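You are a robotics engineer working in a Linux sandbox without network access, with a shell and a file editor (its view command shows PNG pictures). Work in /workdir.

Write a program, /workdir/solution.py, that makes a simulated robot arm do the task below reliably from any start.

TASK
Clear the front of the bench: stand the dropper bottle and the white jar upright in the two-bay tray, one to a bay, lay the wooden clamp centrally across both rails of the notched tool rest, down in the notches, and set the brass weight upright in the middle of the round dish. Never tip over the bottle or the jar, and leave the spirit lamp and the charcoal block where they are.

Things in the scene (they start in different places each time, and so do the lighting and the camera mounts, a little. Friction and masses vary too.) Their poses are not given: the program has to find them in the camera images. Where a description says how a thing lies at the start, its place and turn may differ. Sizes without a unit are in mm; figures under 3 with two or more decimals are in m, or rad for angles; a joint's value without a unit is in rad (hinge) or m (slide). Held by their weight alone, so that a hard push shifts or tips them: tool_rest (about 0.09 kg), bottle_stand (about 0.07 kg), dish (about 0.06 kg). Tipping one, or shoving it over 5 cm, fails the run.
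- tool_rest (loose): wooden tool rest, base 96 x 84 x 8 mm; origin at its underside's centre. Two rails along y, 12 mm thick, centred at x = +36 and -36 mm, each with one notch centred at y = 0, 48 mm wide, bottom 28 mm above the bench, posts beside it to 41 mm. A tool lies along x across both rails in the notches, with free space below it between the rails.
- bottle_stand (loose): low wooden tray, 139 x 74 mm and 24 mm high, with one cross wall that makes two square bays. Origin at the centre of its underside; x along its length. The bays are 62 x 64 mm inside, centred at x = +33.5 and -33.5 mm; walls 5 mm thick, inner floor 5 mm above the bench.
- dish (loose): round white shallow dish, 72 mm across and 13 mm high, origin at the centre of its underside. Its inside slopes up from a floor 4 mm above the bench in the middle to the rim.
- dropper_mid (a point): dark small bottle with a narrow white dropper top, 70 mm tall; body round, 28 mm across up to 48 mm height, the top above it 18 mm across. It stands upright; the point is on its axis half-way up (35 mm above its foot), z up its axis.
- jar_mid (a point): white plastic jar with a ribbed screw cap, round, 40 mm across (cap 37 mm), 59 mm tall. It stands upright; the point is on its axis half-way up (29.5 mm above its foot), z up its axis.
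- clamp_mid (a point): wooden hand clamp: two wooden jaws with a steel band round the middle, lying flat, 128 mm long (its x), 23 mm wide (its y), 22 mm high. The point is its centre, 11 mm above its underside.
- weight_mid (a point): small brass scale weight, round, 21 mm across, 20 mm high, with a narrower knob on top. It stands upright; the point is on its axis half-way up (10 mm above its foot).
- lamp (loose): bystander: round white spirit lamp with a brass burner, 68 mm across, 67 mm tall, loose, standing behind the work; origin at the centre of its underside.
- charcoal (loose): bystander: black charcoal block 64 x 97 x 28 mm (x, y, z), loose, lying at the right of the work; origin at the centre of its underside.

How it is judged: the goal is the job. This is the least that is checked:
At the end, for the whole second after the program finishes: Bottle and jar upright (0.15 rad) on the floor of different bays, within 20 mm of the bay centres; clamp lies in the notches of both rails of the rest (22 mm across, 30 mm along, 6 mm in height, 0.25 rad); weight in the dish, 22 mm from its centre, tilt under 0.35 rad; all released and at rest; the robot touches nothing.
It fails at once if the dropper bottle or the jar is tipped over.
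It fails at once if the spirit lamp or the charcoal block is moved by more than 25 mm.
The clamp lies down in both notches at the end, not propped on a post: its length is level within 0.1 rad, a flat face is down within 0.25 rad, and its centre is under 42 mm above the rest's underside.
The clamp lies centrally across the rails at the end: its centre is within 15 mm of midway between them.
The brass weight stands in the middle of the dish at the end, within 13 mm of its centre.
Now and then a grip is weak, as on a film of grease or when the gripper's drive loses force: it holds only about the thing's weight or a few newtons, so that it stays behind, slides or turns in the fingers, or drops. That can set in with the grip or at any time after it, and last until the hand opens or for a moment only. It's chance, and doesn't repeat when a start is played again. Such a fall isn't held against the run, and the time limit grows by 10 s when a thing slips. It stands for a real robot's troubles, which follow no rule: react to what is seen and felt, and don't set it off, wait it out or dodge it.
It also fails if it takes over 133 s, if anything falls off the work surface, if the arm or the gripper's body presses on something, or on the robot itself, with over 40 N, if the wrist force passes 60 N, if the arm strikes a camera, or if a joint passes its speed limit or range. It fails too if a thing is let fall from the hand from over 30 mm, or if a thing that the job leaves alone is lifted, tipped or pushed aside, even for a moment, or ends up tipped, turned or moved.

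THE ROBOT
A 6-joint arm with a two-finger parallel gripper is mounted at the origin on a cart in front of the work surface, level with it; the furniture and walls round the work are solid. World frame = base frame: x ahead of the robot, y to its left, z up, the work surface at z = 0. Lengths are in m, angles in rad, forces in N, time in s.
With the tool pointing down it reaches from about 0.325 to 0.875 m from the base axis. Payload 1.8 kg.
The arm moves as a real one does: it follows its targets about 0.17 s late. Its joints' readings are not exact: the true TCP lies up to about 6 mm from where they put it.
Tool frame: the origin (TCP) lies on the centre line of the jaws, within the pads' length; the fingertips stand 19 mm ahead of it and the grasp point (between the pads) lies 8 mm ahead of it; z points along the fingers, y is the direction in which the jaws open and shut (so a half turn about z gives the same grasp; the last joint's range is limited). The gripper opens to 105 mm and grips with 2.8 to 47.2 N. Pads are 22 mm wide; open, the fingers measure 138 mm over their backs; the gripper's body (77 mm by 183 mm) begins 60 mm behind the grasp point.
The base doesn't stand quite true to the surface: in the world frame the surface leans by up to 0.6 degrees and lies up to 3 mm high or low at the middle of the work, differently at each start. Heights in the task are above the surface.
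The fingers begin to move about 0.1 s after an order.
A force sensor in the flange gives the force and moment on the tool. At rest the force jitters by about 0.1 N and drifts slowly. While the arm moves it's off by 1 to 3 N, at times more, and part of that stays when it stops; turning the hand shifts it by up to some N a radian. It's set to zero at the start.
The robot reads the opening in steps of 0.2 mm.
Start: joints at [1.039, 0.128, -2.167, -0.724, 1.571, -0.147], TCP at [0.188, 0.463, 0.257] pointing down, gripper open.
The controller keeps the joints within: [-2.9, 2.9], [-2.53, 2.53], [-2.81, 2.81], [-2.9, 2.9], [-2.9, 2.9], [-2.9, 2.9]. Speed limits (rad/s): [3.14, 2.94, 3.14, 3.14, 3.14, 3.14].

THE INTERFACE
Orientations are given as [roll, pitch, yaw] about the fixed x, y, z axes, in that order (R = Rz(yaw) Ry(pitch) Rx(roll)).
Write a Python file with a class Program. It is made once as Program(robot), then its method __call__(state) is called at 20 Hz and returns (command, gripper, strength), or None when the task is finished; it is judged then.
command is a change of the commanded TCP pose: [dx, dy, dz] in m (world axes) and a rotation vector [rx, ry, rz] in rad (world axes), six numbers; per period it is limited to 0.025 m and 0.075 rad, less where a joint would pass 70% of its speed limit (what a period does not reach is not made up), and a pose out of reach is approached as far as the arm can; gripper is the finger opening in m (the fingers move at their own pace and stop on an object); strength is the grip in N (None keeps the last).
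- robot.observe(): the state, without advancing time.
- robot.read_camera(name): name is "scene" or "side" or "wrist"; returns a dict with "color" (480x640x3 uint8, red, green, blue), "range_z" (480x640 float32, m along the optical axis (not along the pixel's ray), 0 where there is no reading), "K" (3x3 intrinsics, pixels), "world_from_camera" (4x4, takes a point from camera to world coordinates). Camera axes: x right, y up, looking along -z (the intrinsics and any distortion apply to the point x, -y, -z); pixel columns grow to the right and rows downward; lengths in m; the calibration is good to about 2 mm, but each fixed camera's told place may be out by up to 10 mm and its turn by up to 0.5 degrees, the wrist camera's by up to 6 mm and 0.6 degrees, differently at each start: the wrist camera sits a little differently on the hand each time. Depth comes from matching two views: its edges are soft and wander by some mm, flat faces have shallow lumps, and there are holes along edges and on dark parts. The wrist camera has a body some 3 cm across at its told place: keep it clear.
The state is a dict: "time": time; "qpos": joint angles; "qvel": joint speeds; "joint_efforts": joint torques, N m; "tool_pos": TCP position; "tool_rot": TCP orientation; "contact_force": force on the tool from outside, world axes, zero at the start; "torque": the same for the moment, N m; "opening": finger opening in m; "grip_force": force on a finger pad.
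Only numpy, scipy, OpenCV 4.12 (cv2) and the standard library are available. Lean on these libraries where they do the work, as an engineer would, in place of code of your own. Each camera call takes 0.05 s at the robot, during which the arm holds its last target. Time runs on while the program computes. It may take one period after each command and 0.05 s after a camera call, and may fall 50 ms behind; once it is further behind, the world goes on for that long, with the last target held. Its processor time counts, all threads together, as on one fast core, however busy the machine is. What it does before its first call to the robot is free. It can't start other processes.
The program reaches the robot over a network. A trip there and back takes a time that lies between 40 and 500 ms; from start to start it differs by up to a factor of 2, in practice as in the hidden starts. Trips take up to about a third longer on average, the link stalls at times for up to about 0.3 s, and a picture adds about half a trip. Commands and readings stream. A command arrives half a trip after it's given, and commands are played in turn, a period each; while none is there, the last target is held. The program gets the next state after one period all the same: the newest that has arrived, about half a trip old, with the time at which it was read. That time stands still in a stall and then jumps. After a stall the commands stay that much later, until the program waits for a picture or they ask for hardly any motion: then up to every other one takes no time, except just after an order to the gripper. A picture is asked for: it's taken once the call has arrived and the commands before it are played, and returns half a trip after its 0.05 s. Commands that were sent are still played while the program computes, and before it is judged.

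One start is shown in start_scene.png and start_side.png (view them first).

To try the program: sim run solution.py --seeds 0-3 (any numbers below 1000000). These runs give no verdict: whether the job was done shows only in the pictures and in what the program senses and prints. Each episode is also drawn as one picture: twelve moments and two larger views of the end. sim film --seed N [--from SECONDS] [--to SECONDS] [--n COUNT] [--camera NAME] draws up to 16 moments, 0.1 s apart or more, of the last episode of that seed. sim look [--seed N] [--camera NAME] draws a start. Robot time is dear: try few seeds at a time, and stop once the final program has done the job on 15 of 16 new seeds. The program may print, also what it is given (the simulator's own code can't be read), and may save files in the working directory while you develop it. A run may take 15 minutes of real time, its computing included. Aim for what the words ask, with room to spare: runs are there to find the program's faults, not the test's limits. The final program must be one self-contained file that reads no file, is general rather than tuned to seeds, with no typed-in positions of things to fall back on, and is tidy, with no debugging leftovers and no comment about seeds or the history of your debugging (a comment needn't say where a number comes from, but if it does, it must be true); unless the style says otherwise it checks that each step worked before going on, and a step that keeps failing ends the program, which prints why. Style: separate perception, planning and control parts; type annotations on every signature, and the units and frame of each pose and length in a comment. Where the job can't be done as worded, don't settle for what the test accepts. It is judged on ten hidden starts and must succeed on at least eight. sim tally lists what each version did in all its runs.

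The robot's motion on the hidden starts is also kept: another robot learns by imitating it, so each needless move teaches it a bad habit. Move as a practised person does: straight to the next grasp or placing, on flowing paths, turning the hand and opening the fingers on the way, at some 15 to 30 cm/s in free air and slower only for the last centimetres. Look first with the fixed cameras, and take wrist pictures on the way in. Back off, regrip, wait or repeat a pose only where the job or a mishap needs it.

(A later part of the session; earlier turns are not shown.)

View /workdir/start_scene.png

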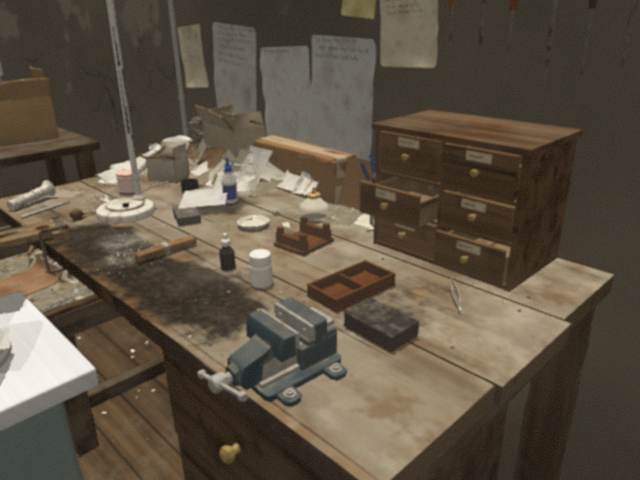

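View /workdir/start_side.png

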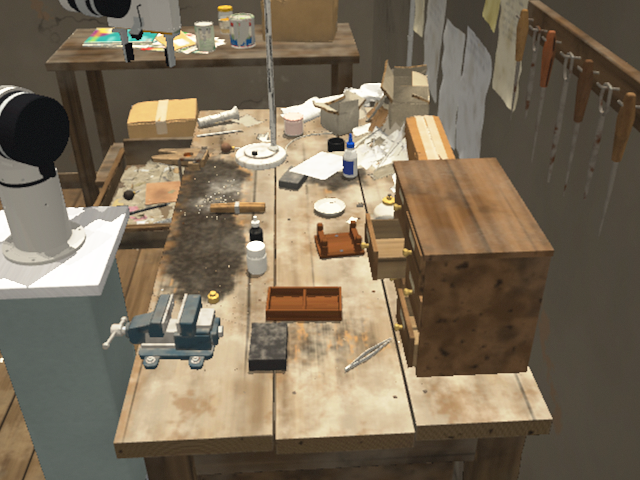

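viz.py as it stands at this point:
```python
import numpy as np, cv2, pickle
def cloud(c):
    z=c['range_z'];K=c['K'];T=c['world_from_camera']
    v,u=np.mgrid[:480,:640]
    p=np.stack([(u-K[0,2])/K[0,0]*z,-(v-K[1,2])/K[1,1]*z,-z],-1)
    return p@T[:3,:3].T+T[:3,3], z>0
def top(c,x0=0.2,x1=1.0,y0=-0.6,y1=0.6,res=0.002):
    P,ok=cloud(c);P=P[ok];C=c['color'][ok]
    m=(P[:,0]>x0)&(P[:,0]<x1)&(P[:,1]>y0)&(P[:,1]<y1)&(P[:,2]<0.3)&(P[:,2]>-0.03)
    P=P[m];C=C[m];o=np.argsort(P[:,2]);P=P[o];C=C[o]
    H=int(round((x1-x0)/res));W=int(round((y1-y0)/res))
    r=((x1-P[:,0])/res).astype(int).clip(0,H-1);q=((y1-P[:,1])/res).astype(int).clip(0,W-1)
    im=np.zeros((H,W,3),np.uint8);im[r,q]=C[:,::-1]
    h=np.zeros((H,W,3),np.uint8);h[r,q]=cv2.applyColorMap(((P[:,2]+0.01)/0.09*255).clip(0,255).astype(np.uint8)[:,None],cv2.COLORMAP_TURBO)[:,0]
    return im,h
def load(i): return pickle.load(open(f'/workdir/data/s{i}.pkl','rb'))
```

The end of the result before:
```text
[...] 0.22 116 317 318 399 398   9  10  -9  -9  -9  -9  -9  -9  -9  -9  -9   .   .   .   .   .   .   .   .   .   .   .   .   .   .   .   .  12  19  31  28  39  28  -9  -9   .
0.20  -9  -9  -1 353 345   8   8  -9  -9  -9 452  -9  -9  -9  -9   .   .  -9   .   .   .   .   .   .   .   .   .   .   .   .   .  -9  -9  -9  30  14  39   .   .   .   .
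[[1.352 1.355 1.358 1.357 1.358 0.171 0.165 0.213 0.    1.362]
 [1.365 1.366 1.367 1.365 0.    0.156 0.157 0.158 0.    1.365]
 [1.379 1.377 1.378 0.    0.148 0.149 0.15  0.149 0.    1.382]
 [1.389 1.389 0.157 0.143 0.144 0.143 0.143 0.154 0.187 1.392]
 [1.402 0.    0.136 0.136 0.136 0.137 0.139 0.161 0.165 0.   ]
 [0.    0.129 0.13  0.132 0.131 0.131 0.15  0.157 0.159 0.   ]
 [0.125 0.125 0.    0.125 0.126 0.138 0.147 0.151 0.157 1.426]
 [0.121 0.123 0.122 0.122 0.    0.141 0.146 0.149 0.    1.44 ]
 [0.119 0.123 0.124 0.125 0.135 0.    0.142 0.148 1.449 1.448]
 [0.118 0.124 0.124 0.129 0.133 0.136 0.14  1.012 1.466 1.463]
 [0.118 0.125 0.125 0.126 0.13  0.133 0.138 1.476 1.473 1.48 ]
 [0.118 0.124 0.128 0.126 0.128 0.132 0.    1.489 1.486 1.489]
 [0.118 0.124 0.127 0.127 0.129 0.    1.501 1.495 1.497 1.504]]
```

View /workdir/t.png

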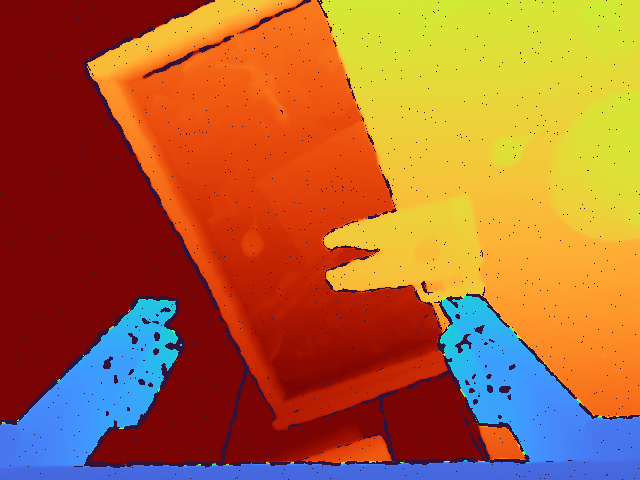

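```bash
cd /workdir; cat > survey.py <<'E'
import numpy as np, pickle, time, os
from scipy.spatial.transform import Rotation as Ro
class Program:
    def __init__(s, robot):
        s.r=robot; s.st=robot.observe(); s.p=s.st['tool_pos'].copy(); s.R=Ro.from_euler('xyz',s.st['tool_rot'])
        s.d={'pics':[],'log':[]}; s.g=s.run(); s.op=0.105
    def go(s,p,yaw,T):
        R=Ro.from_euler('xyz',[np.pi,0,yaw]); p0=s.p.copy(); rv=(R*s.R.inv()).as_rotvec(); n=int(T*20); last=0
        for i in range(1,n+1):
            u=i/n; u=u*u*(3-2*u); d=u-last; last=u
            s.p=s.p+(p-p0)*d
            yield np.r_[(p-p0)*d,rv*d]
        s.R=R
    def wait(s,n):
        for i in range(n): yield np.zeros(6)
    def pic(s):
        c=s.r.read_camera('wrist'); c['state']=s.r.observe(); c['cmd']=s.p.copy(); s.d['pics'].append(c)
    def run(s):
        for n in('scene','side'): s.d[n]=s.r.read_camera(n)
        s.pic()
        yield from s.go(np.array([0.36,0.2,0.26]),0.5,1.6)
        yield from s.go(np.array([0.5,0.06,0.24]),0,1.2)
        s.pic()
        yield from s.wait(8); s.pic()
        yield from s.go(np.array([0.5,-0.14,0.24]),0,1.2)
        yield from s.wait(8); s.pic()
        yield from s.go(np.array([0.45,-0.17,0.13]),0,0.9)
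        yield from s.wait(8); s.pic()
        s.op=0.06
        yield from s.go(np.array([0.45,0.03,0.13]),0,1.2)
        yield from s.wait(8); s.pic()
        s.op=0.03
        yield from s.go(np.array([0.58,0.06,0.13]),0,1.0)
        yield from s.wait(8); s.pic()
        s.op=0.0
        yield from s.go(np.array([0.56,-0.12,0.13]),1.0,1.4)
        yield from s.wait(8); s.pic()
        pickle.dump(s.d,open(f'/workdir/data/v{time.time():.3f}.pkl','wb'))
    def __call__(s,state):
        s.st=state
        s.d['log'].append((dict(state),s.p.copy(),s.op))
        try: return next(s.g),s.op,10
        except StopIteration: return None
E
sim run survey.py --seeds 0-2;  i=0; for f in $(ls data/v1*.pkl); do mv $f data/w$i.pkl; i=$((i+1)); done; ls pics
python3 -c "
from viz import *
d=pickle.load(open('data/w0.pkl','rb'))
rows=[]
for c in d['pics'][2:]:
    P,ok=cloud(c)
    h=cv2.applyColorMap(((P[...,2]+0.01)/0.09*255).clip(0,255).astype(np.uint8),cv2.COLORMAP_TURBO);h[~ok]=0
    rows.append(np.vstack([c['color'][...,::-1],h]))
cv2.imwrite('t.png',np.hstack(rows[:3]));cv2.imwrite('t2.png',np.hstack(rows[3:]))
"
```

View /workdir/t.png

View /workdir/t2.png

```text
seed 0: ran (14.54 s)
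  peaks (forces smoothed over 0.04 s; joint_speed as a share of its limit): {'wrist_N': 1.0, 'joint_speed': 0.44}
seed 1: ran (15.84 s)
  peaks (forces smoothed over 0.04 s; joint_speed as a share of its limit): {'wrist_N': 1.02, 'joint_speed': 0.43}
seed 2: ran (14.72 s)
  peaks (forces smoothed over 0.04 s; joint_speed as a share of its limit): {'wrist_N': 1.02, 'joint_speed': 0.44}
seed 0 drawn, picture: /workdir/pics/film_15_0.png
seed 1 drawn, picture: /workdir/pics/film_15_1.png
seed 2 drawn, picture: /workdir/pics/film_15_2.png
3 run
film_15_0.png
film_15_1.png
film_15_2.png
```

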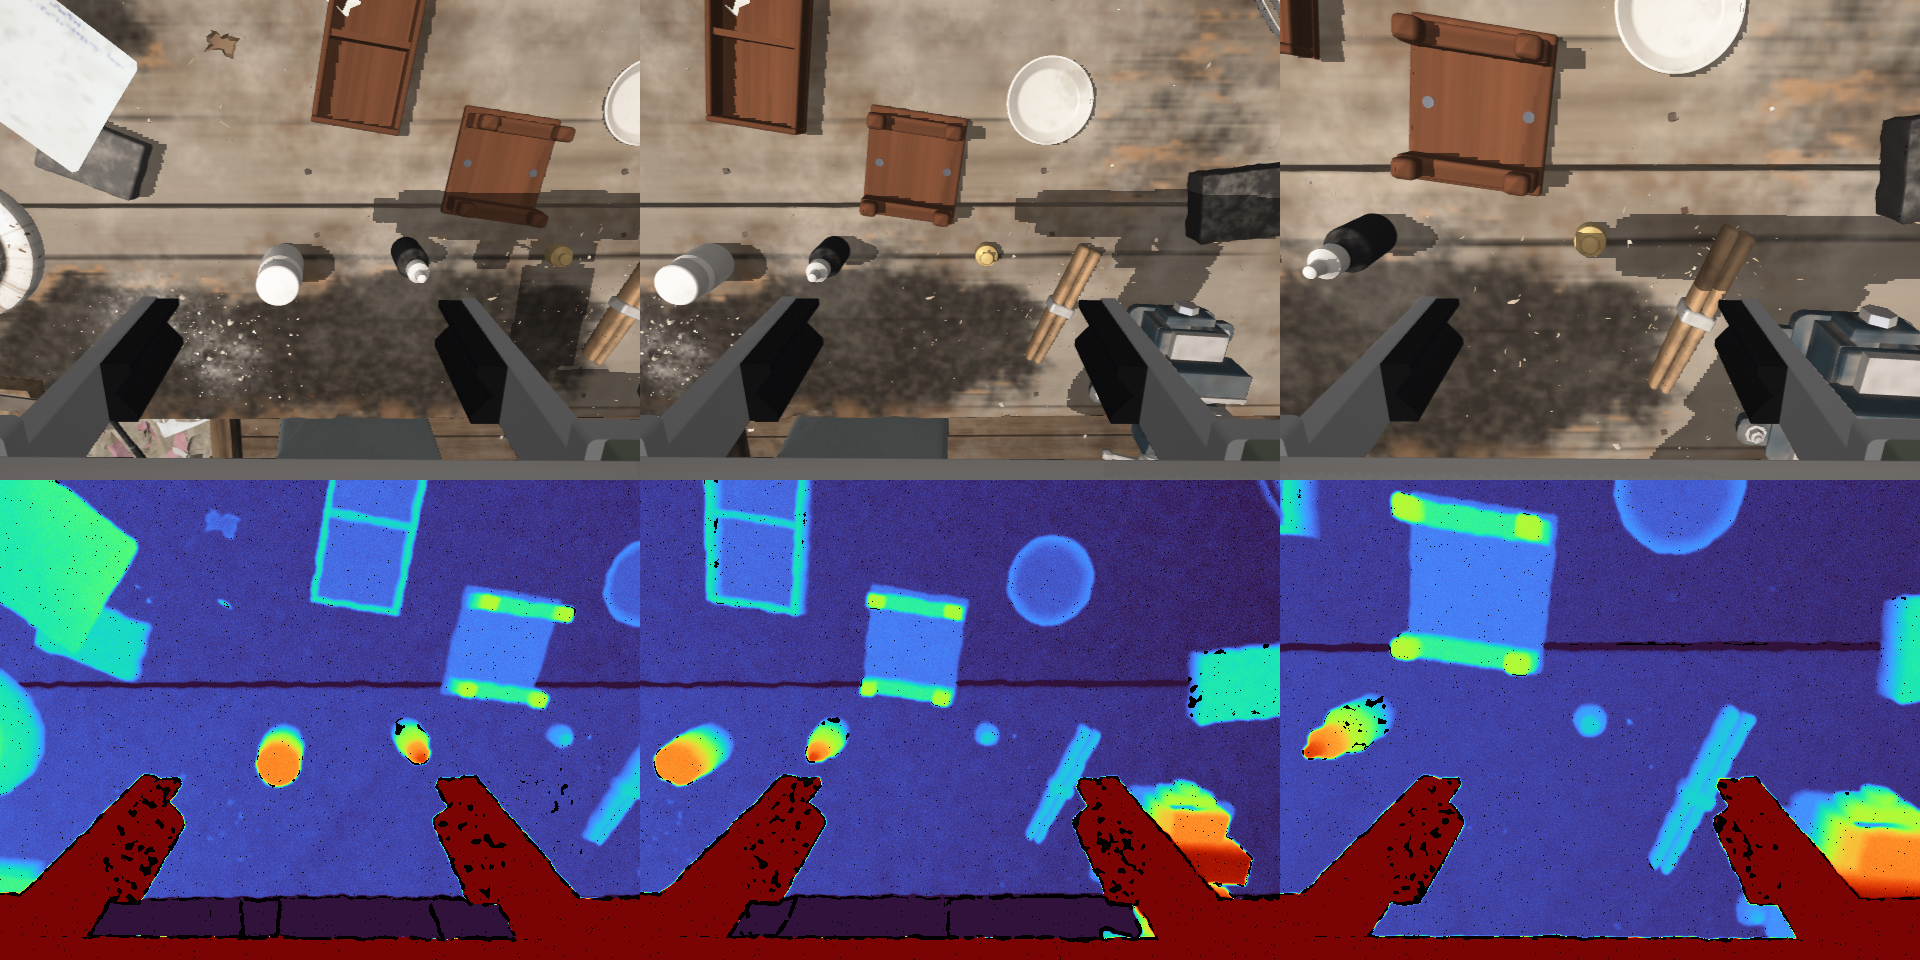

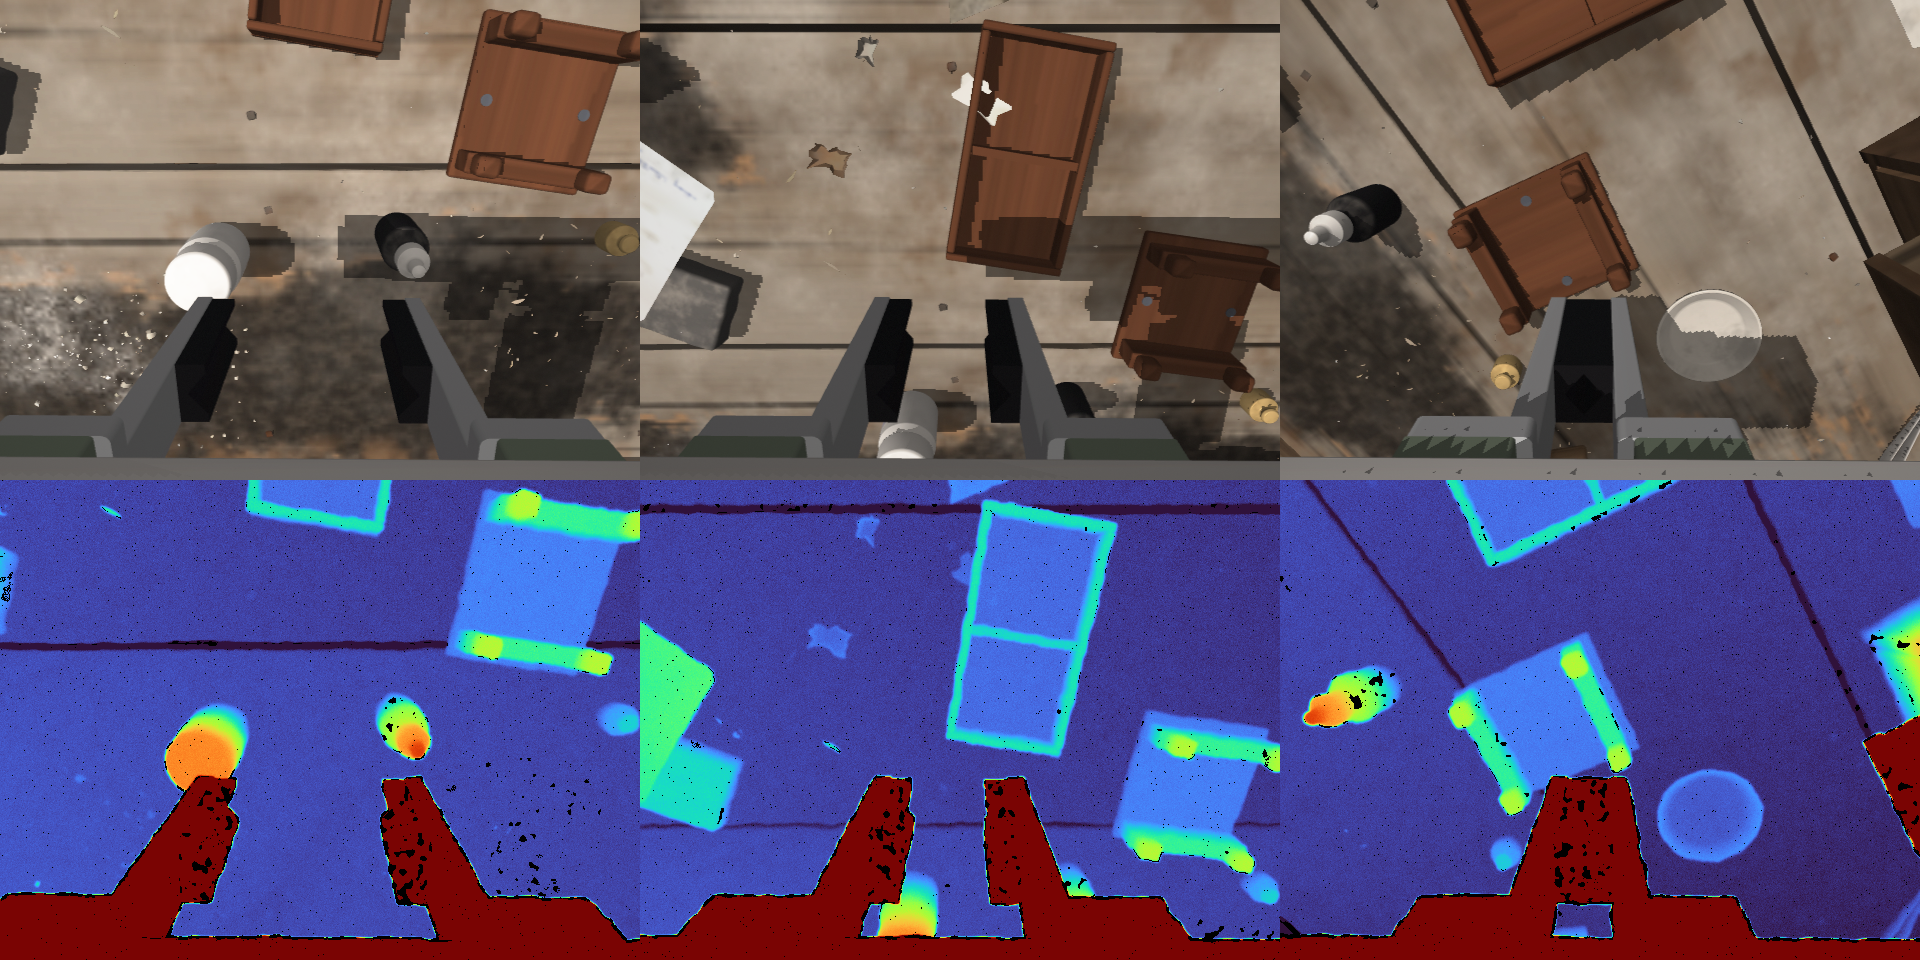

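```bash
cd /workdir; cat > a1.py <<'E'
from viz import *
from scipy.spatial.transform import Rotation as Ro
np.set_printoptions(precision=4,suppress=True,linewidth=200)
def Tt(s):
    T=np.eye(4);T[:3,:3]=Ro.from_euler('xyz',s['tool_rot']).as_matrix();T[:3,3]=s['tool_pos'];return T
for k in range(3):
  d=pickle.load(open(f'data/w{k}.pkl','rb'))
  print('--')
  for c in d['pics']:
    M=np.linalg.inv(Tt(c['state']))@c['world_from_camera']
    P,ok=cloud(c);Q=P[ok];Q=Q[(abs(Q[:,2])<0.012)&(Q[:,0]>0.3)]
    for it in range(5):
        A=np.c_[Q[:,:2]-[0.5,0],np.ones(len(Q))];w=np.linalg.lstsq(A,Q[:,2],rcond=None)[0];r=Q[:,2]-A@w;Q=Q[abs(r)<2*r.std()]
    print('%.2f'%c['state']['time'],M[:3,3],Ro.from_matrix(M[:3,:3]).as_euler('xyz'),c['state']['tool_pos']-c['cmd'],c['state']['opening'],w,'%.4f'%r.std())
d=pickle.load(open(f'data/w0.pkl','rb'))
for s,p,o in d['log'][:80:2]: print('%.2f'%s['time'],s['tool_pos'],p,s['contact_force'],s['opening'])
for s,p,o in d['log'][120:]:
    if s['opening']>0 and abs(s['opening']-o)>0.0005: print('%.2f'%s['time'],o,s['opening'],s['grip_force'])
print(d['log'][-1][0])
# finger pictures
ims=[]
for c in (d['pics'][2],d['pics'][5],d['pics'][7]):
    P,ok=cloud(c);T=np.linalg.inv(Tt(c['state']));Q=P[ok]@T[:3,:3].T+T[:3,3];C=c['color'][ok][:,::-1];m=Q[:,2]<0.03;Q=Q[m];C=C[m]
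    a=np.full((500,900,3),255,np.uint8);b=np.full((500,500,3),255,np.uint8)
    r=((Q[:,2]+0.07)*5000).astype(int).clip(0,499)
    a[r,((Q[:,1]+0.09)*5000).astype(int).clip(0,899)]=C; b[r,((Q[:,0]+0.05)*5000).astype(int).clip(0,499)]=C
    im=np.hstack([a,b]);im[::50]=(0,0,255);im[:,::50]=(0,0,255);ims.append(im)
cv2.imwrite('t.png',np.vstack(ims))
E
python3 a1.py
```

View /workdir/t.png

View /workdir/pics/film_15_0.png

```text
--
0.66 [ 0.0794  0.0076 -0.1358] [ 2.845  -0.0005  1.5705] [ 0. -0. -0.] 0.105324 [-0.0006  0.0021 -0.0018] 0.0007
3.70 [ 0.0732  0.0001 -0.1358] [ 2.8427 -0.0005  1.5498] [-0.0036  0.0027 -0.0006] 0.104922 [-0.0071  0.0045 -0.0042] 0.0007
4.36 [ 0.0792  0.0076 -0.1364] [ 2.8462 -0.0005  1.5706] [0.0002 0.0008 0.0009] 0.104922 [-0.007   0.0045 -0.0043] 0.0007
6.22 [ 0.0794  0.0076 -0.1358] [ 2.8454 -0.0003  1.5708] [0.0004 0.0006 0.0013] 0.104922 [-0.0061  0.0064 -0.0045] 0.0007
7.78 [ 0.0797  0.0078 -0.1358] [2.8446 0.0002 1.5707] [0.0007 0.0003 0.0012] 0.104922 [-0.0067  0.0067 -0.0041] 0.0007
9.62 [ 0.0794  0.0078 -0.1357] [ 2.8449 -0.0005  1.5707] [-0.0009  0.0004  0.0004] 0.060099 [-0.0076  0.0046 -0.0039] 0.0006
11.30 [ 0.0793  0.0076 -0.1362] [ 2.8458 -0.0005  1.5705] [0.0004 0.0004 0.0016] 0.029949 [-0.0059  0.0045 -0.0041] 0.0007
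13.35 [ 0.0802  0.0072 -0.1344] [ 2.844  -0.0025  1.5697] [ 0.0001  0.0013 -0.0003] 0.000402 [-0.0022  0.0089 -0.0041] 0.0006
--
0.62 [ 0.0794  0.0076 -0.1358] [ 2.845  -0.0005  1.5706] [-0. -0. -0.] 0.105324 [-0.016   0.0038  0.0001] 0.0007
3.64 [ 0.0738  0.0008 -0.1358] [ 2.843  -0.0005  1.5519] [-0.0043  0.0033 -0.0006] 0.104922 [-0.0115  0.0164  0.0024] 0.0007
4.28 [ 0.0793  0.0076 -0.1363] [ 2.8458 -0.0005  1.5706] [0.0002 0.0009 0.001 ] 0.104922 [-0.011   0.0165  0.0025] 0.0007
6.12 [ 0.0794  0.0076 -0.1358] [ 2.8453 -0.0004  1.5708] [0.0004 0.0006 0.0013] 0.104922 [-0.0102  0.0183  0.0049] 0.0007
7.67 [ 0.0797  0.0078 -0.1359] [ 2.845  -0.0005  1.5707] [0.0006 0.0002 0.0012] 0.104922 [-0.0109  0.0184  0.0051] 0.0006
9.45 [ 0.0794  0.0077 -0.1357] [ 2.8449 -0.0005  1.5706] [-0.0008  0.0003  0.0004] 0.060099 [-0.0118  0.0167  0.0027] 0.0006
11.14 [ 0.0793  0.0076 -0.1362] [ 2.8458 -0.0005  1.5706] [0.0003 0.0005 0.0016] 0.029949 [-0.0102  0.0166  0.0023] 0.0006
13.18 [ 0.0803  0.0072 -0.1343] [ 2.8441 -0.0027  1.5696] [ 0.      0.0011 -0.0003] 0.000402 [-0.0165  0.0126  0.0043] 0.0006
--
0.96 [ 0.0794  0.0076 -0.1357] [ 2.845  -0.0005  1.5706] [-0. -0.  0.] 0.105324 [-0.0187 -0.0052 -0.0023] 0.0007
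4.13 [ 0.0721 -0.0012 -0.1356] [ 2.8419 -0.0006  1.5462] [-0.0024  0.0017 -0.0005] 0.104922 [-0.0202  0.0043 -0.0026] 0.0007
4.91 [ 0.0793  0.0076 -0.136 ] [ 2.8455 -0.0005  1.5705] [0.0002 0.0005 0.0006] 0.104922 [-0.0198  0.0043 -0.0026] 0.0007
6.88 [ 0.0794  0.0076 -0.1358] [ 2.8454 -0.0003  1.5708] [0.0004 0.0007 0.0013] 0.104922 [-0.0189  0.0058 -0.0014] 0.0007
8.56 [ 0.0797  0.0079 -0.1359] [ 2.8448 -0.      1.5707] [0.0006 0.0003 0.0011] 0.104922 [-0.0195  0.0058 -0.001 ] 0.0006
10.53 [ 0.0794  0.0078 -0.1357] [ 2.8449 -0.0005  1.5706] [-0.0008  0.0004  0.0005] 0.060099 [-0.0208  0.0046 -0.0022] 0.0006
12.29 [ 0.0793  0.0076 -0.1364] [ 2.8461 -0.0006  1.5705] [0.0003 0.0004 0.0014] 0.029949 [-0.0184  0.0044 -0.0023] 0.0006
14.44 [ 0.0804  0.007  -0.1339] [ 2.8436 -0.0038  1.5694] [0.0003 0.001  0.0001] 0.000402 [-0.0198  0.0026 -0.0015] 0.0006
0.00 [0.1874 0.463  0.2566] [0.1874 0.463  0.2566] [0. 0. 0.] 0.105324
0.76 [0.1874 0.463  0.2566] [0.1893 0.46   0.2566] [-0.1081 -0.0951 -0.0211] 0.105324
0.85 [0.1874 0.463  0.2566] [0.1948 0.4517 0.2567] [ 0.2019 -0.2236 -0.0035] 0.105324
0.95 [0.1874 0.463  0.2566] [0.2033 0.4387 0.2569] [0.1513 0.1829 0.1514] 0.10512300000000001
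1.06 [0.1903 0.4616 0.2579] [0.2144 0.4219 0.2571] [-0.5512  0.5464  0.8616] 0.104922
1.16 [0.1962 0.4524 0.2579] [0.2274 0.402  0.2574] [-0.737   0.181   0.3991] 0.104922
1.24 [0.2034 0.4405 0.2578] [0.242  0.3798 0.2577] [-0.2501  0.6083  0.0664] 0.104922
1.36 [0.2165 0.4211 0.2589] [0.2576 0.356  0.258 ] [-0.9808 -0.5058 -1.3527] 0.104922
1.45 [0.2285 0.4031 0.2594] [0.2737 0.3315 0.2583] [-0.4158  0.216  -0.9783] 0.104922
1.56 [0.2443 0.3794 0.2599] [0.2898 0.307  0.2586] [-0.479   0.8844 -0.849 ] 0.104922
1.66 [0.2601 0.3561 0.2606] [0.3054 0.2832 0.2589] [-1.0945 -0.6287 -0.4805] 0.104922
1.76 [0.2765 0.3322 0.2617] [0.32   0.261  0.2592] [ 0.4545 -1.7844 -0.4262] 0.104922
1.86 [0.293  0.3083 0.2627] [0.333  0.2411 0.2595] [-0.5149 -0.9671 -0.5317] 0.104922
1.96 [0.3089 0.2851 0.2637] [0.3441 0.2243 0.2597] [-1.3492 -0.7708  0.2951] 0.104922
2.05 [0.3225 0.265  0.2644] [0.3526 0.2113 0.2599] [-0.2716 -1.4874  0.179 ] 0.104922
2.15 [0.3353 0.2449 0.2645] [0.3581 0.203  0.26  ] [-0.9552 -1.4788 -0.4993] 0.104922
2.26 [0.347  0.2268 0.2646] [0.36 0.2  0.26] [-0.8142 -1.2621  0.0854] 0.104922
2.36 [0.355  0.2139 0.2645] [0.3628 0.1972 0.2596] [-0.8572 -0.8801 -0.0869] 0.104922
2.46 [0.3593 0.2056 0.264 ] [0.3704 0.1896 0.2585] [-0.9992 -1.5884 -0.4591] 0.104922
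2.56 [0.3615 0.2013 0.2637] [0.3819 0.1781 0.2569] [-0.9656 -0.7612  0.1906] 0.104922
2.65 [0.3639 0.1969 0.2631] [0.3963 0.1637 0.2548] [-1.219  -0.2597  0.0698] 0.104922
2.76 [0.3687 0.1874 0.2576] [0.4127 0.1473 0.2525] [-1.7164  0.3512 -1.5791] 0.104922
2.86 [0.3797 0.1758 0.2542] [0.43 0.13 0.25] [-1.8806 -0.284  -0.5463] 0.104922
2.95 [0.3928 0.1631 0.2523] [0.4473 0.1127 0.2475] [-1.6805 -1.3284  0.4087] 0.104922
3.06 [0.4102 0.146  0.25  ] [0.4637 0.0963 0.2452] [-2.1269 -1.3587  0.4722] 0.104922
3.16 [0.4272 0.1292 0.2475] [0.4781 0.0819 0.2431] [-1.2483 -1.3774  0.7421] 0.104922
3.26 [0.4441 0.1124 0.2449] [0.4896 0.0704 0.2415] [-1.8772 -1.6416 -0.8359] 0.104922
3.35 [0.4586 0.0977 0.2426] [0.4972 0.0628 0.2404] [-0.7519 -2.0266  0.686 ] 0.104922
3.45 [0.4728 0.0835 0.2403] [0.5  0.06 0.24] [-2.1928 -0.6809 -0.1433] 0.104922
3.80 [0.4986 0.0611 0.24  ] [0.5  0.06 0.24] [-1.7781 -0.9245  0.5234] 0.104922
3.89 [0.4995 0.0609 0.2408] [0.5  0.06 0.24] [-1.8743 -0.8075  0.2097] 0.104922
4.00 [0.4998 0.0609 0.2412] [0.5  0.06 0.24] [-1.8706 -0.8434  0.2497] 0.104922
4.10 [0.5    0.0609 0.2414] [0.5  0.06 0.24] [-1.8313 -1.3666 -0.0266] 0.104922
4.44 [0.5002 0.0608 0.2406] [0.5    0.0561 0.24  ] [-1.4843 -1.0211 -0.0781] 0.104922
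4.56 [0.5002 0.0607 0.2406] [0.5    0.0452 0.24  ] [-1.5172 -1.0061  0.3433] 0.104922
4.65 [0.5003 0.0593 0.2406] [0.5    0.0287 0.24  ] [-1.4135 -1.0803  0.1656] 0.104922
4.75 [0.5009 0.0546 0.2406] [0.5    0.0081 0.24  ] [-1.8198 -0.3456 -0.0715] 0.104922
4.85 [0.5021 0.0446 0.2409] [ 0.5    -0.0152  0.24  ] [-1.4921  0.0054 -0.4394] 0.104922
4.96 [0.5036 0.0272 0.2411] [ 0.5  -0.04  0.24] [-2.5112 -0.7345 -0.8223] 0.104922
5.06 [0.5043 0.007  0.2412] [ 0.5    -0.0648  0.24  ] [-2.0691 -0.7887 -0.501 ] 0.104922
7.82 0.06 0.104922 0.0
7.88 0.06 0.104922 0.0
7.92 0.06 0.104922 0.0
7.98 0.06 0.104922 0.0
8.03 0.06 0.102912 0.0
8.08 0.06 0.095877 0.0
8.13 0.06 0.087435 0.0
8.18 0.06 0.07818900000000001 0.0
8.23 0.06 0.068742 0.0
8.28 0.06 0.063114 0.0
8.33 0.06 0.061104000000000006 0.0
8.38 0.06 0.060501 0.0
9.62 0.03 0.060099 0.0
9.74 0.03 0.060099 0.0
9.79 0.03 0.060099 0.0
9.84 0.03 0.060099 0.0
9.89 0.03 0.060099 0.0
9.93 0.03 0.058692 0.0
9.99 0.03 0.049647000000000004 0.0
10.03 0.03 0.042411000000000004 0.0
10.07 0.03 0.035577000000000004 0.0
10.14 0.03 0.031356 0.0
10.19 0.03 0.030552000000000003 0.0
11.36 0.0 0.029949 0.0
11.41 0.0 0.029949 0.0
11.45 0.0 0.029949 0.0
11.51 0.0 0.029949 0.0
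11.56 0.0 0.029346 0.0
11.59 0.0 0.025929 0.0
11.66 0.0 0.015276000000000001 0.0
11.71 0.0 0.006633 0.0
11.76 0.0 0.0022110000000000003 0.0
11.79 0.0 0.001206 0.0
{'time': 13.1083, 'qpos': array([-0.3319,  0.5701, -2.0765, -1.0673,  1.5702, -1.3343]), 'qvel': array([-0.0373, -0.0033, -0.0026,  0.0034,  0.0023, -0.0452]), 'joint_efforts': array([-11.4112, -45.88  ,  12.1488,  -4.6438,   0.8738,  -0.741 ]), 'tool_pos': array([ 0.56  , -0.1158,  0.1269]), 'tool_rot': array([-3.1335,  0.0025,  1.0024]), 'contact_force': array([ 0.424 , -0.481 ,  0.1177]), 'torque': array([ 0.0116, -0.0134, -0.002 ]), 'grip_force': 0.0, 'opening': 0.000402}
```

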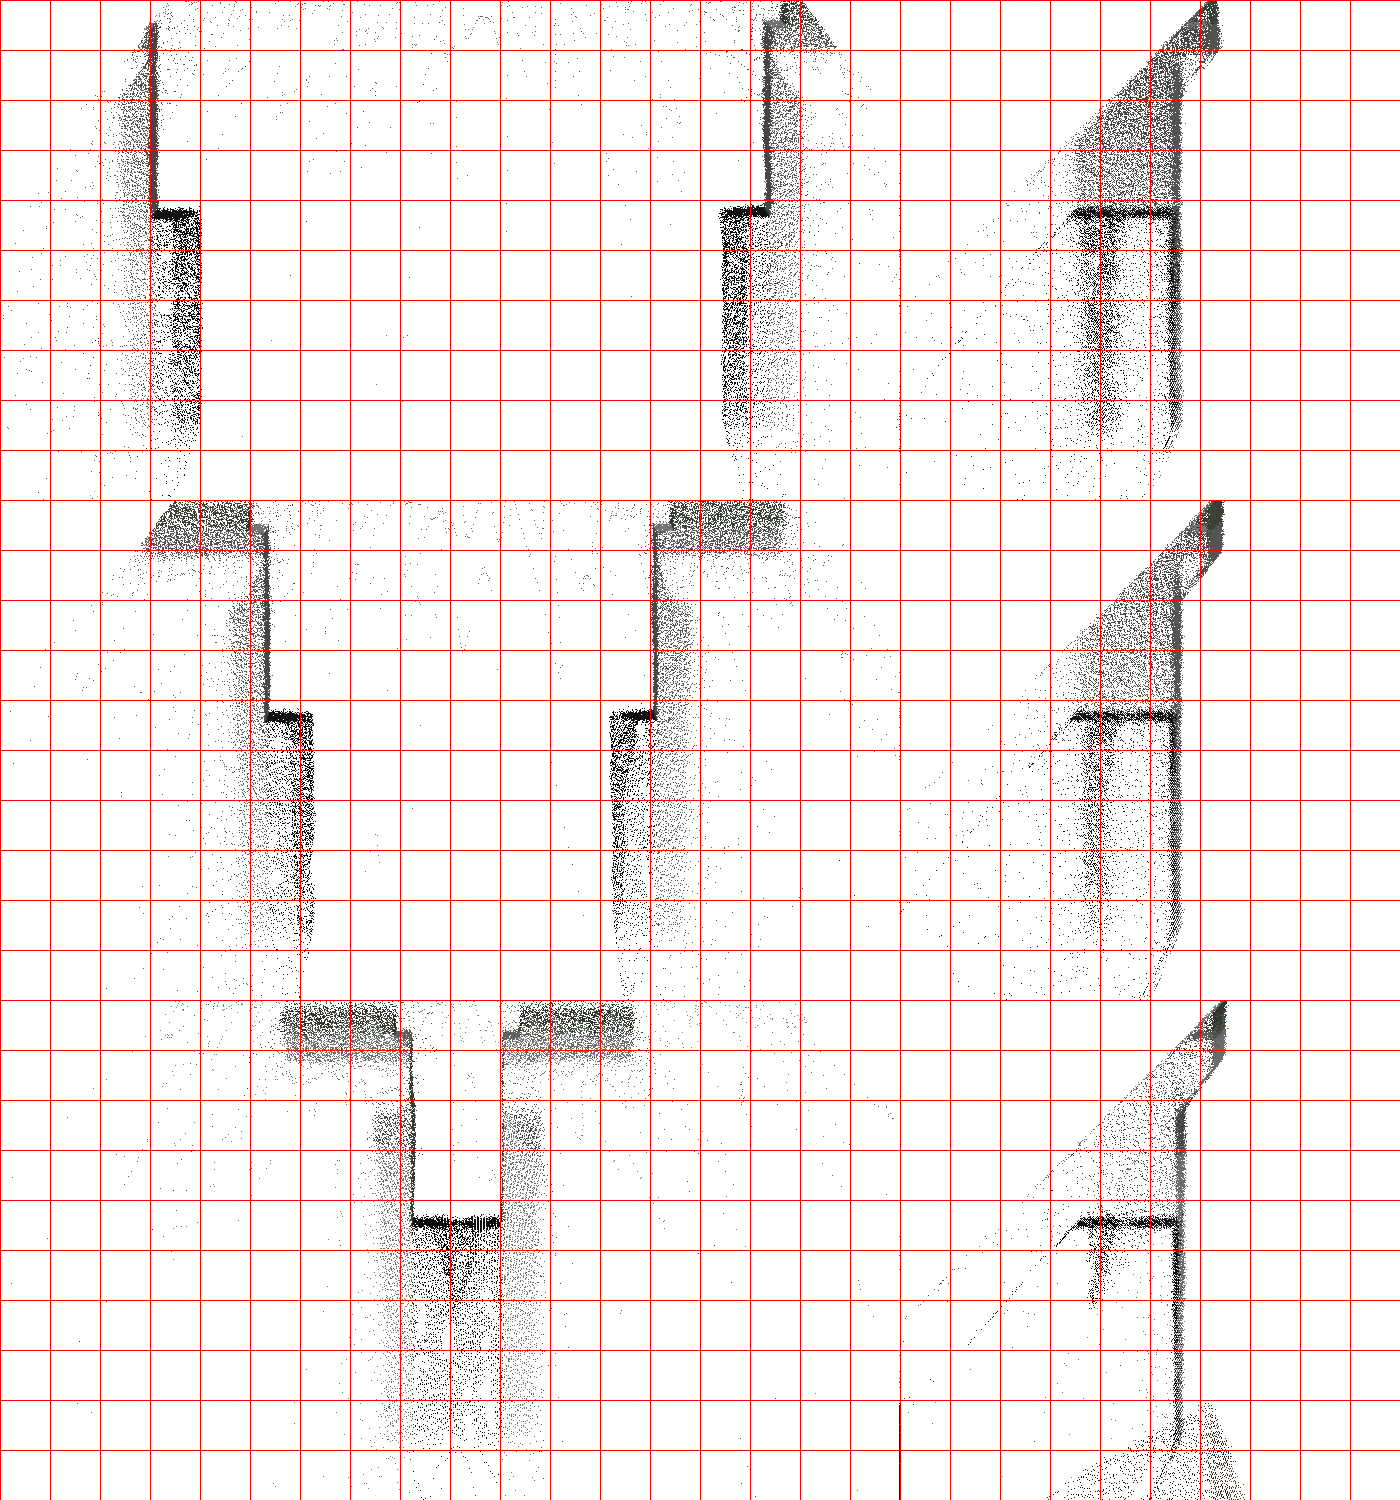

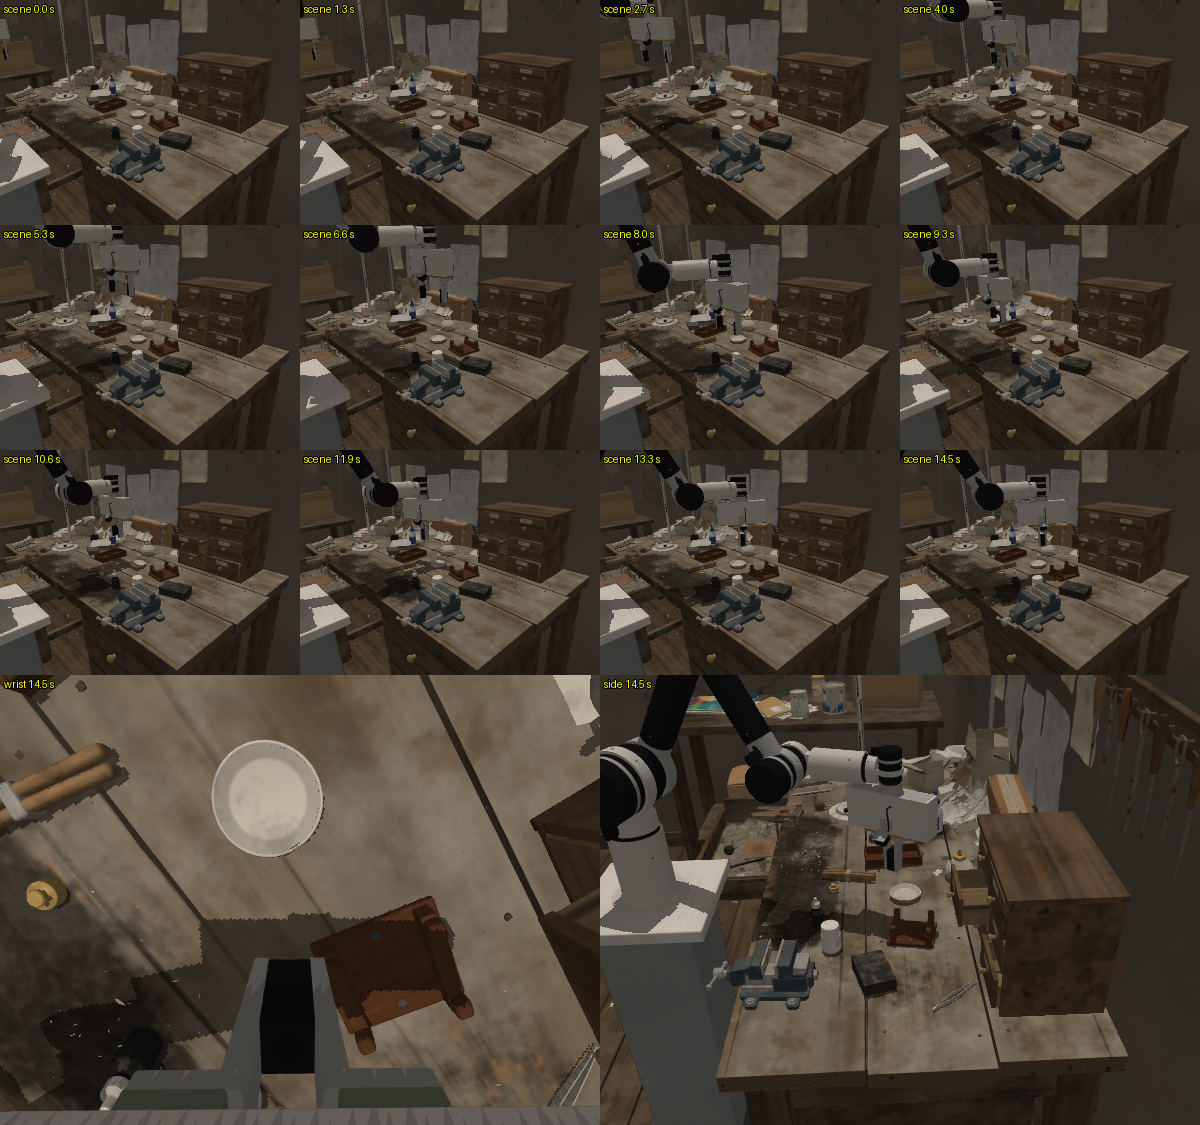

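```bash
cd /workdir; cat > a2.py <<'E'
from viz import *
from scipy.spatial.transform import Rotation as Ro
np.set_printoptions(precision=1,suppress=True,linewidth=200)
def Tt(s):
    T=np.eye(4);T[:3,:3]=Ro.from_euler('xyz',s['tool_rot']).as_matrix();T[:3,3]=s['tool_pos'];return T
for i in range(12):
    d=load(i);c=d['wrist'];P,ok=cloud(c);T=np.linalg.inv(Tt(d['state']));Q=(P[ok]@T[:3,:3].T+T[:3,3])*1000;C=c['color'][ok].mean(1)
    m=Q[:,2]<40;Q=Q[m];C=C[m]
    out=[]
    for sg in(-1,1):
        F=Q[Q[:,1]*sg>30]
        A=F[(F[:,2]>-55)&(F[:,2]<-38)]
        xs=np.percentile(A[:,0],85); inner=A[(A[:,0]<xs-4)&(A[:,0]>xs-14)];yi=np.median(inner[:,1])
        B=F[(F[:,2]>-20)&(F[:,2]<5)&((F[:,1]-yi)*sg>-5)&((F[:,1]-yi)*sg<3)];xf=np.median(B[:,0])
        D=F[((F[:,1]-yi)*sg<-2)&((F[:,1]-yi)*sg>-6)&(F[:,0]<xf-3)&(F[:,0]>xf-18)&(F[:,2]<-15)];zt=np.median(D[:,2])
        E=F[(abs(F[:,0]-xf)<2)&((F[:,1]-yi)*sg>-5)&((F[:,1]-yi)*sg<3)]
        G=D[abs(D[:,2]-zt)<1]
        out.append([xf,yi,zt,np.percentile(E[:,2],99),np.percentile(G[:,0],1)])
    out=np.array(out);b=Q[(abs(Q[:,1])<30)&(Q[:,2]<-60)]
    print(out[0],out[1],out.mean(0),'%.1f'%(out[1,1]-out[0,1]),np.median(b,0))
d=pickle.load(open(f'data/w0.pkl','rb'))
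cv2.imwrite('t2.png',cv2.resize((d['pics'][5]['color'][280:480,150:470,::-1]/255.)**0.5*255,None,fx=4,fy=4,interpolation=cv2.INTER_CUBIC))
ims=[]
for k in range(3):
  d=pickle.load(open(f'data/w{k}.pkl','rb'))
  for j in (4,5):
    c=d['pics'][j];P,ok=cloud(c);Q=P[ok];Q=Q[(abs(Q[:,2])<0.012)&(Q[:,0]>0.3)]
    for it in range(5):
        A=np.c_[Q[:,:2],np.ones(len(Q))];w=np.linalg.lstsq(A,Q[:,2],rcond=None)[0];r=Q[:,2]-A@w;Q=Q[abs(r)<2*r.std()]
    h=P[...,2]-P[...,:2]@w[:2]-w[2]
    hh=cv2.applyColorMap((h/0.03*255).clip(0,255).astype(np.uint8),cv2.COLORMAP_TURBO);hh[~ok]=0
    ims.append(np.hstack([c['color'][...,::-1],hh])[:400])
cv2.imwrite('t.png',np.vstack(ims[2:]))
E
python3 a2.py
```

View /workdir/t.png

View /workdir/t2.png

```text
[  6.1 -57.6 -29.   11.6 -11.5] [  6.6  64.9 -28.7  12.8 -11.2] [  6.3   3.7 -28.8  12.2 -11.4] 122.5 [ 17.7   1.5 -77.6]
[  6.8 -64.  -26.7  12.8  -9.7] [  7.2  59.  -27.9  14.  -10.6] [  7.   -2.5 -27.3  13.4 -10.2] 123.0 [ 18.4   0.4 -77.4]
[  4.9 -59.5 -26.1  14.6 -12.9] [  4.7  63.5 -26.5  15.4 -13. ] [  4.8   2.  -26.3  15.  -12.9] 123.0 [ 16.1  -0.9 -75.5]
[  9.6 -59.6 -29.8  11.5  -8.1] [  9.9  63.3 -29.1  12.2  -7.9] [  9.7   1.8 -29.4  11.9  -8. ] 122.8 [ 21.3   0.5 -79.6]
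[ 13.9 -58.4 -24.3  16.3  -4.1] [ 13.4  64.1 -25.   17.3  -4.4] [ 13.6   2.8 -24.7  16.8  -4.2] 122.5 [ 24.9  -0.3 -79.6]
[  9.9 -59.7 -22.9  18.9  -7.9] [ 10.6  62.9 -22.7  19.6  -7.2] [ 10.3   1.6 -22.8  19.2  -7.5] 122.6 [ 21.9   0.3 -77.1]
[  8.9 -58.  -30.4   9.4  -8.7] [  9.4  64.8 -31.1  10.2  -8.5] [  9.1   3.4 -30.8   9.8  -8.6] 122.8 [ 20.8   0.4 -80.2]
[  8.7 -61.7 -28.3  13.   -9. ] [  9.6  61.  -28.4  12.3  -8.1] [  9.2  -0.3 -28.4  12.7  -8.5] 122.7 [ 20.9   0.4 -78.9]
[  9.4 -57.5 -28.4  12.2  -8.2] [  9.8  65.1 -28.8  12.1  -8.1] [  9.6   3.8 -28.6  12.1  -8.1] 122.5 [ 20.5   0.2 -78.9]
[  8.2 -62.2 -28.2  12.7  -9.5] [  7.8  60.5 -28.7  12.7 -10.1] [  8.   -0.8 -28.4  12.7  -9.8] 122.7 [ 19.5  -1.1 -78.1]
[  5.4 -63.6 -24.6  16.8 -12.4] [  6.1  59.4 -24.2  17.8 -11.8] [  5.7  -2.1 -24.4  17.3 -12.1] 123.0 [ 17.1   0.6 -75.1]
[  4.5 -58.7 -24.6  17.3 -13.3] [  4.5  64.2 -25.5  16.8 -13.3] [  4.5   2.7 -25.   17.1 -13.3] 122.9 [ 16.   -0.6 -74.8]
[ WARN:0@0.582] global loadsave.cpp:1063 imwrite_ Unsupported depth image for selected encoder is fallbacked to CV_8U.
```

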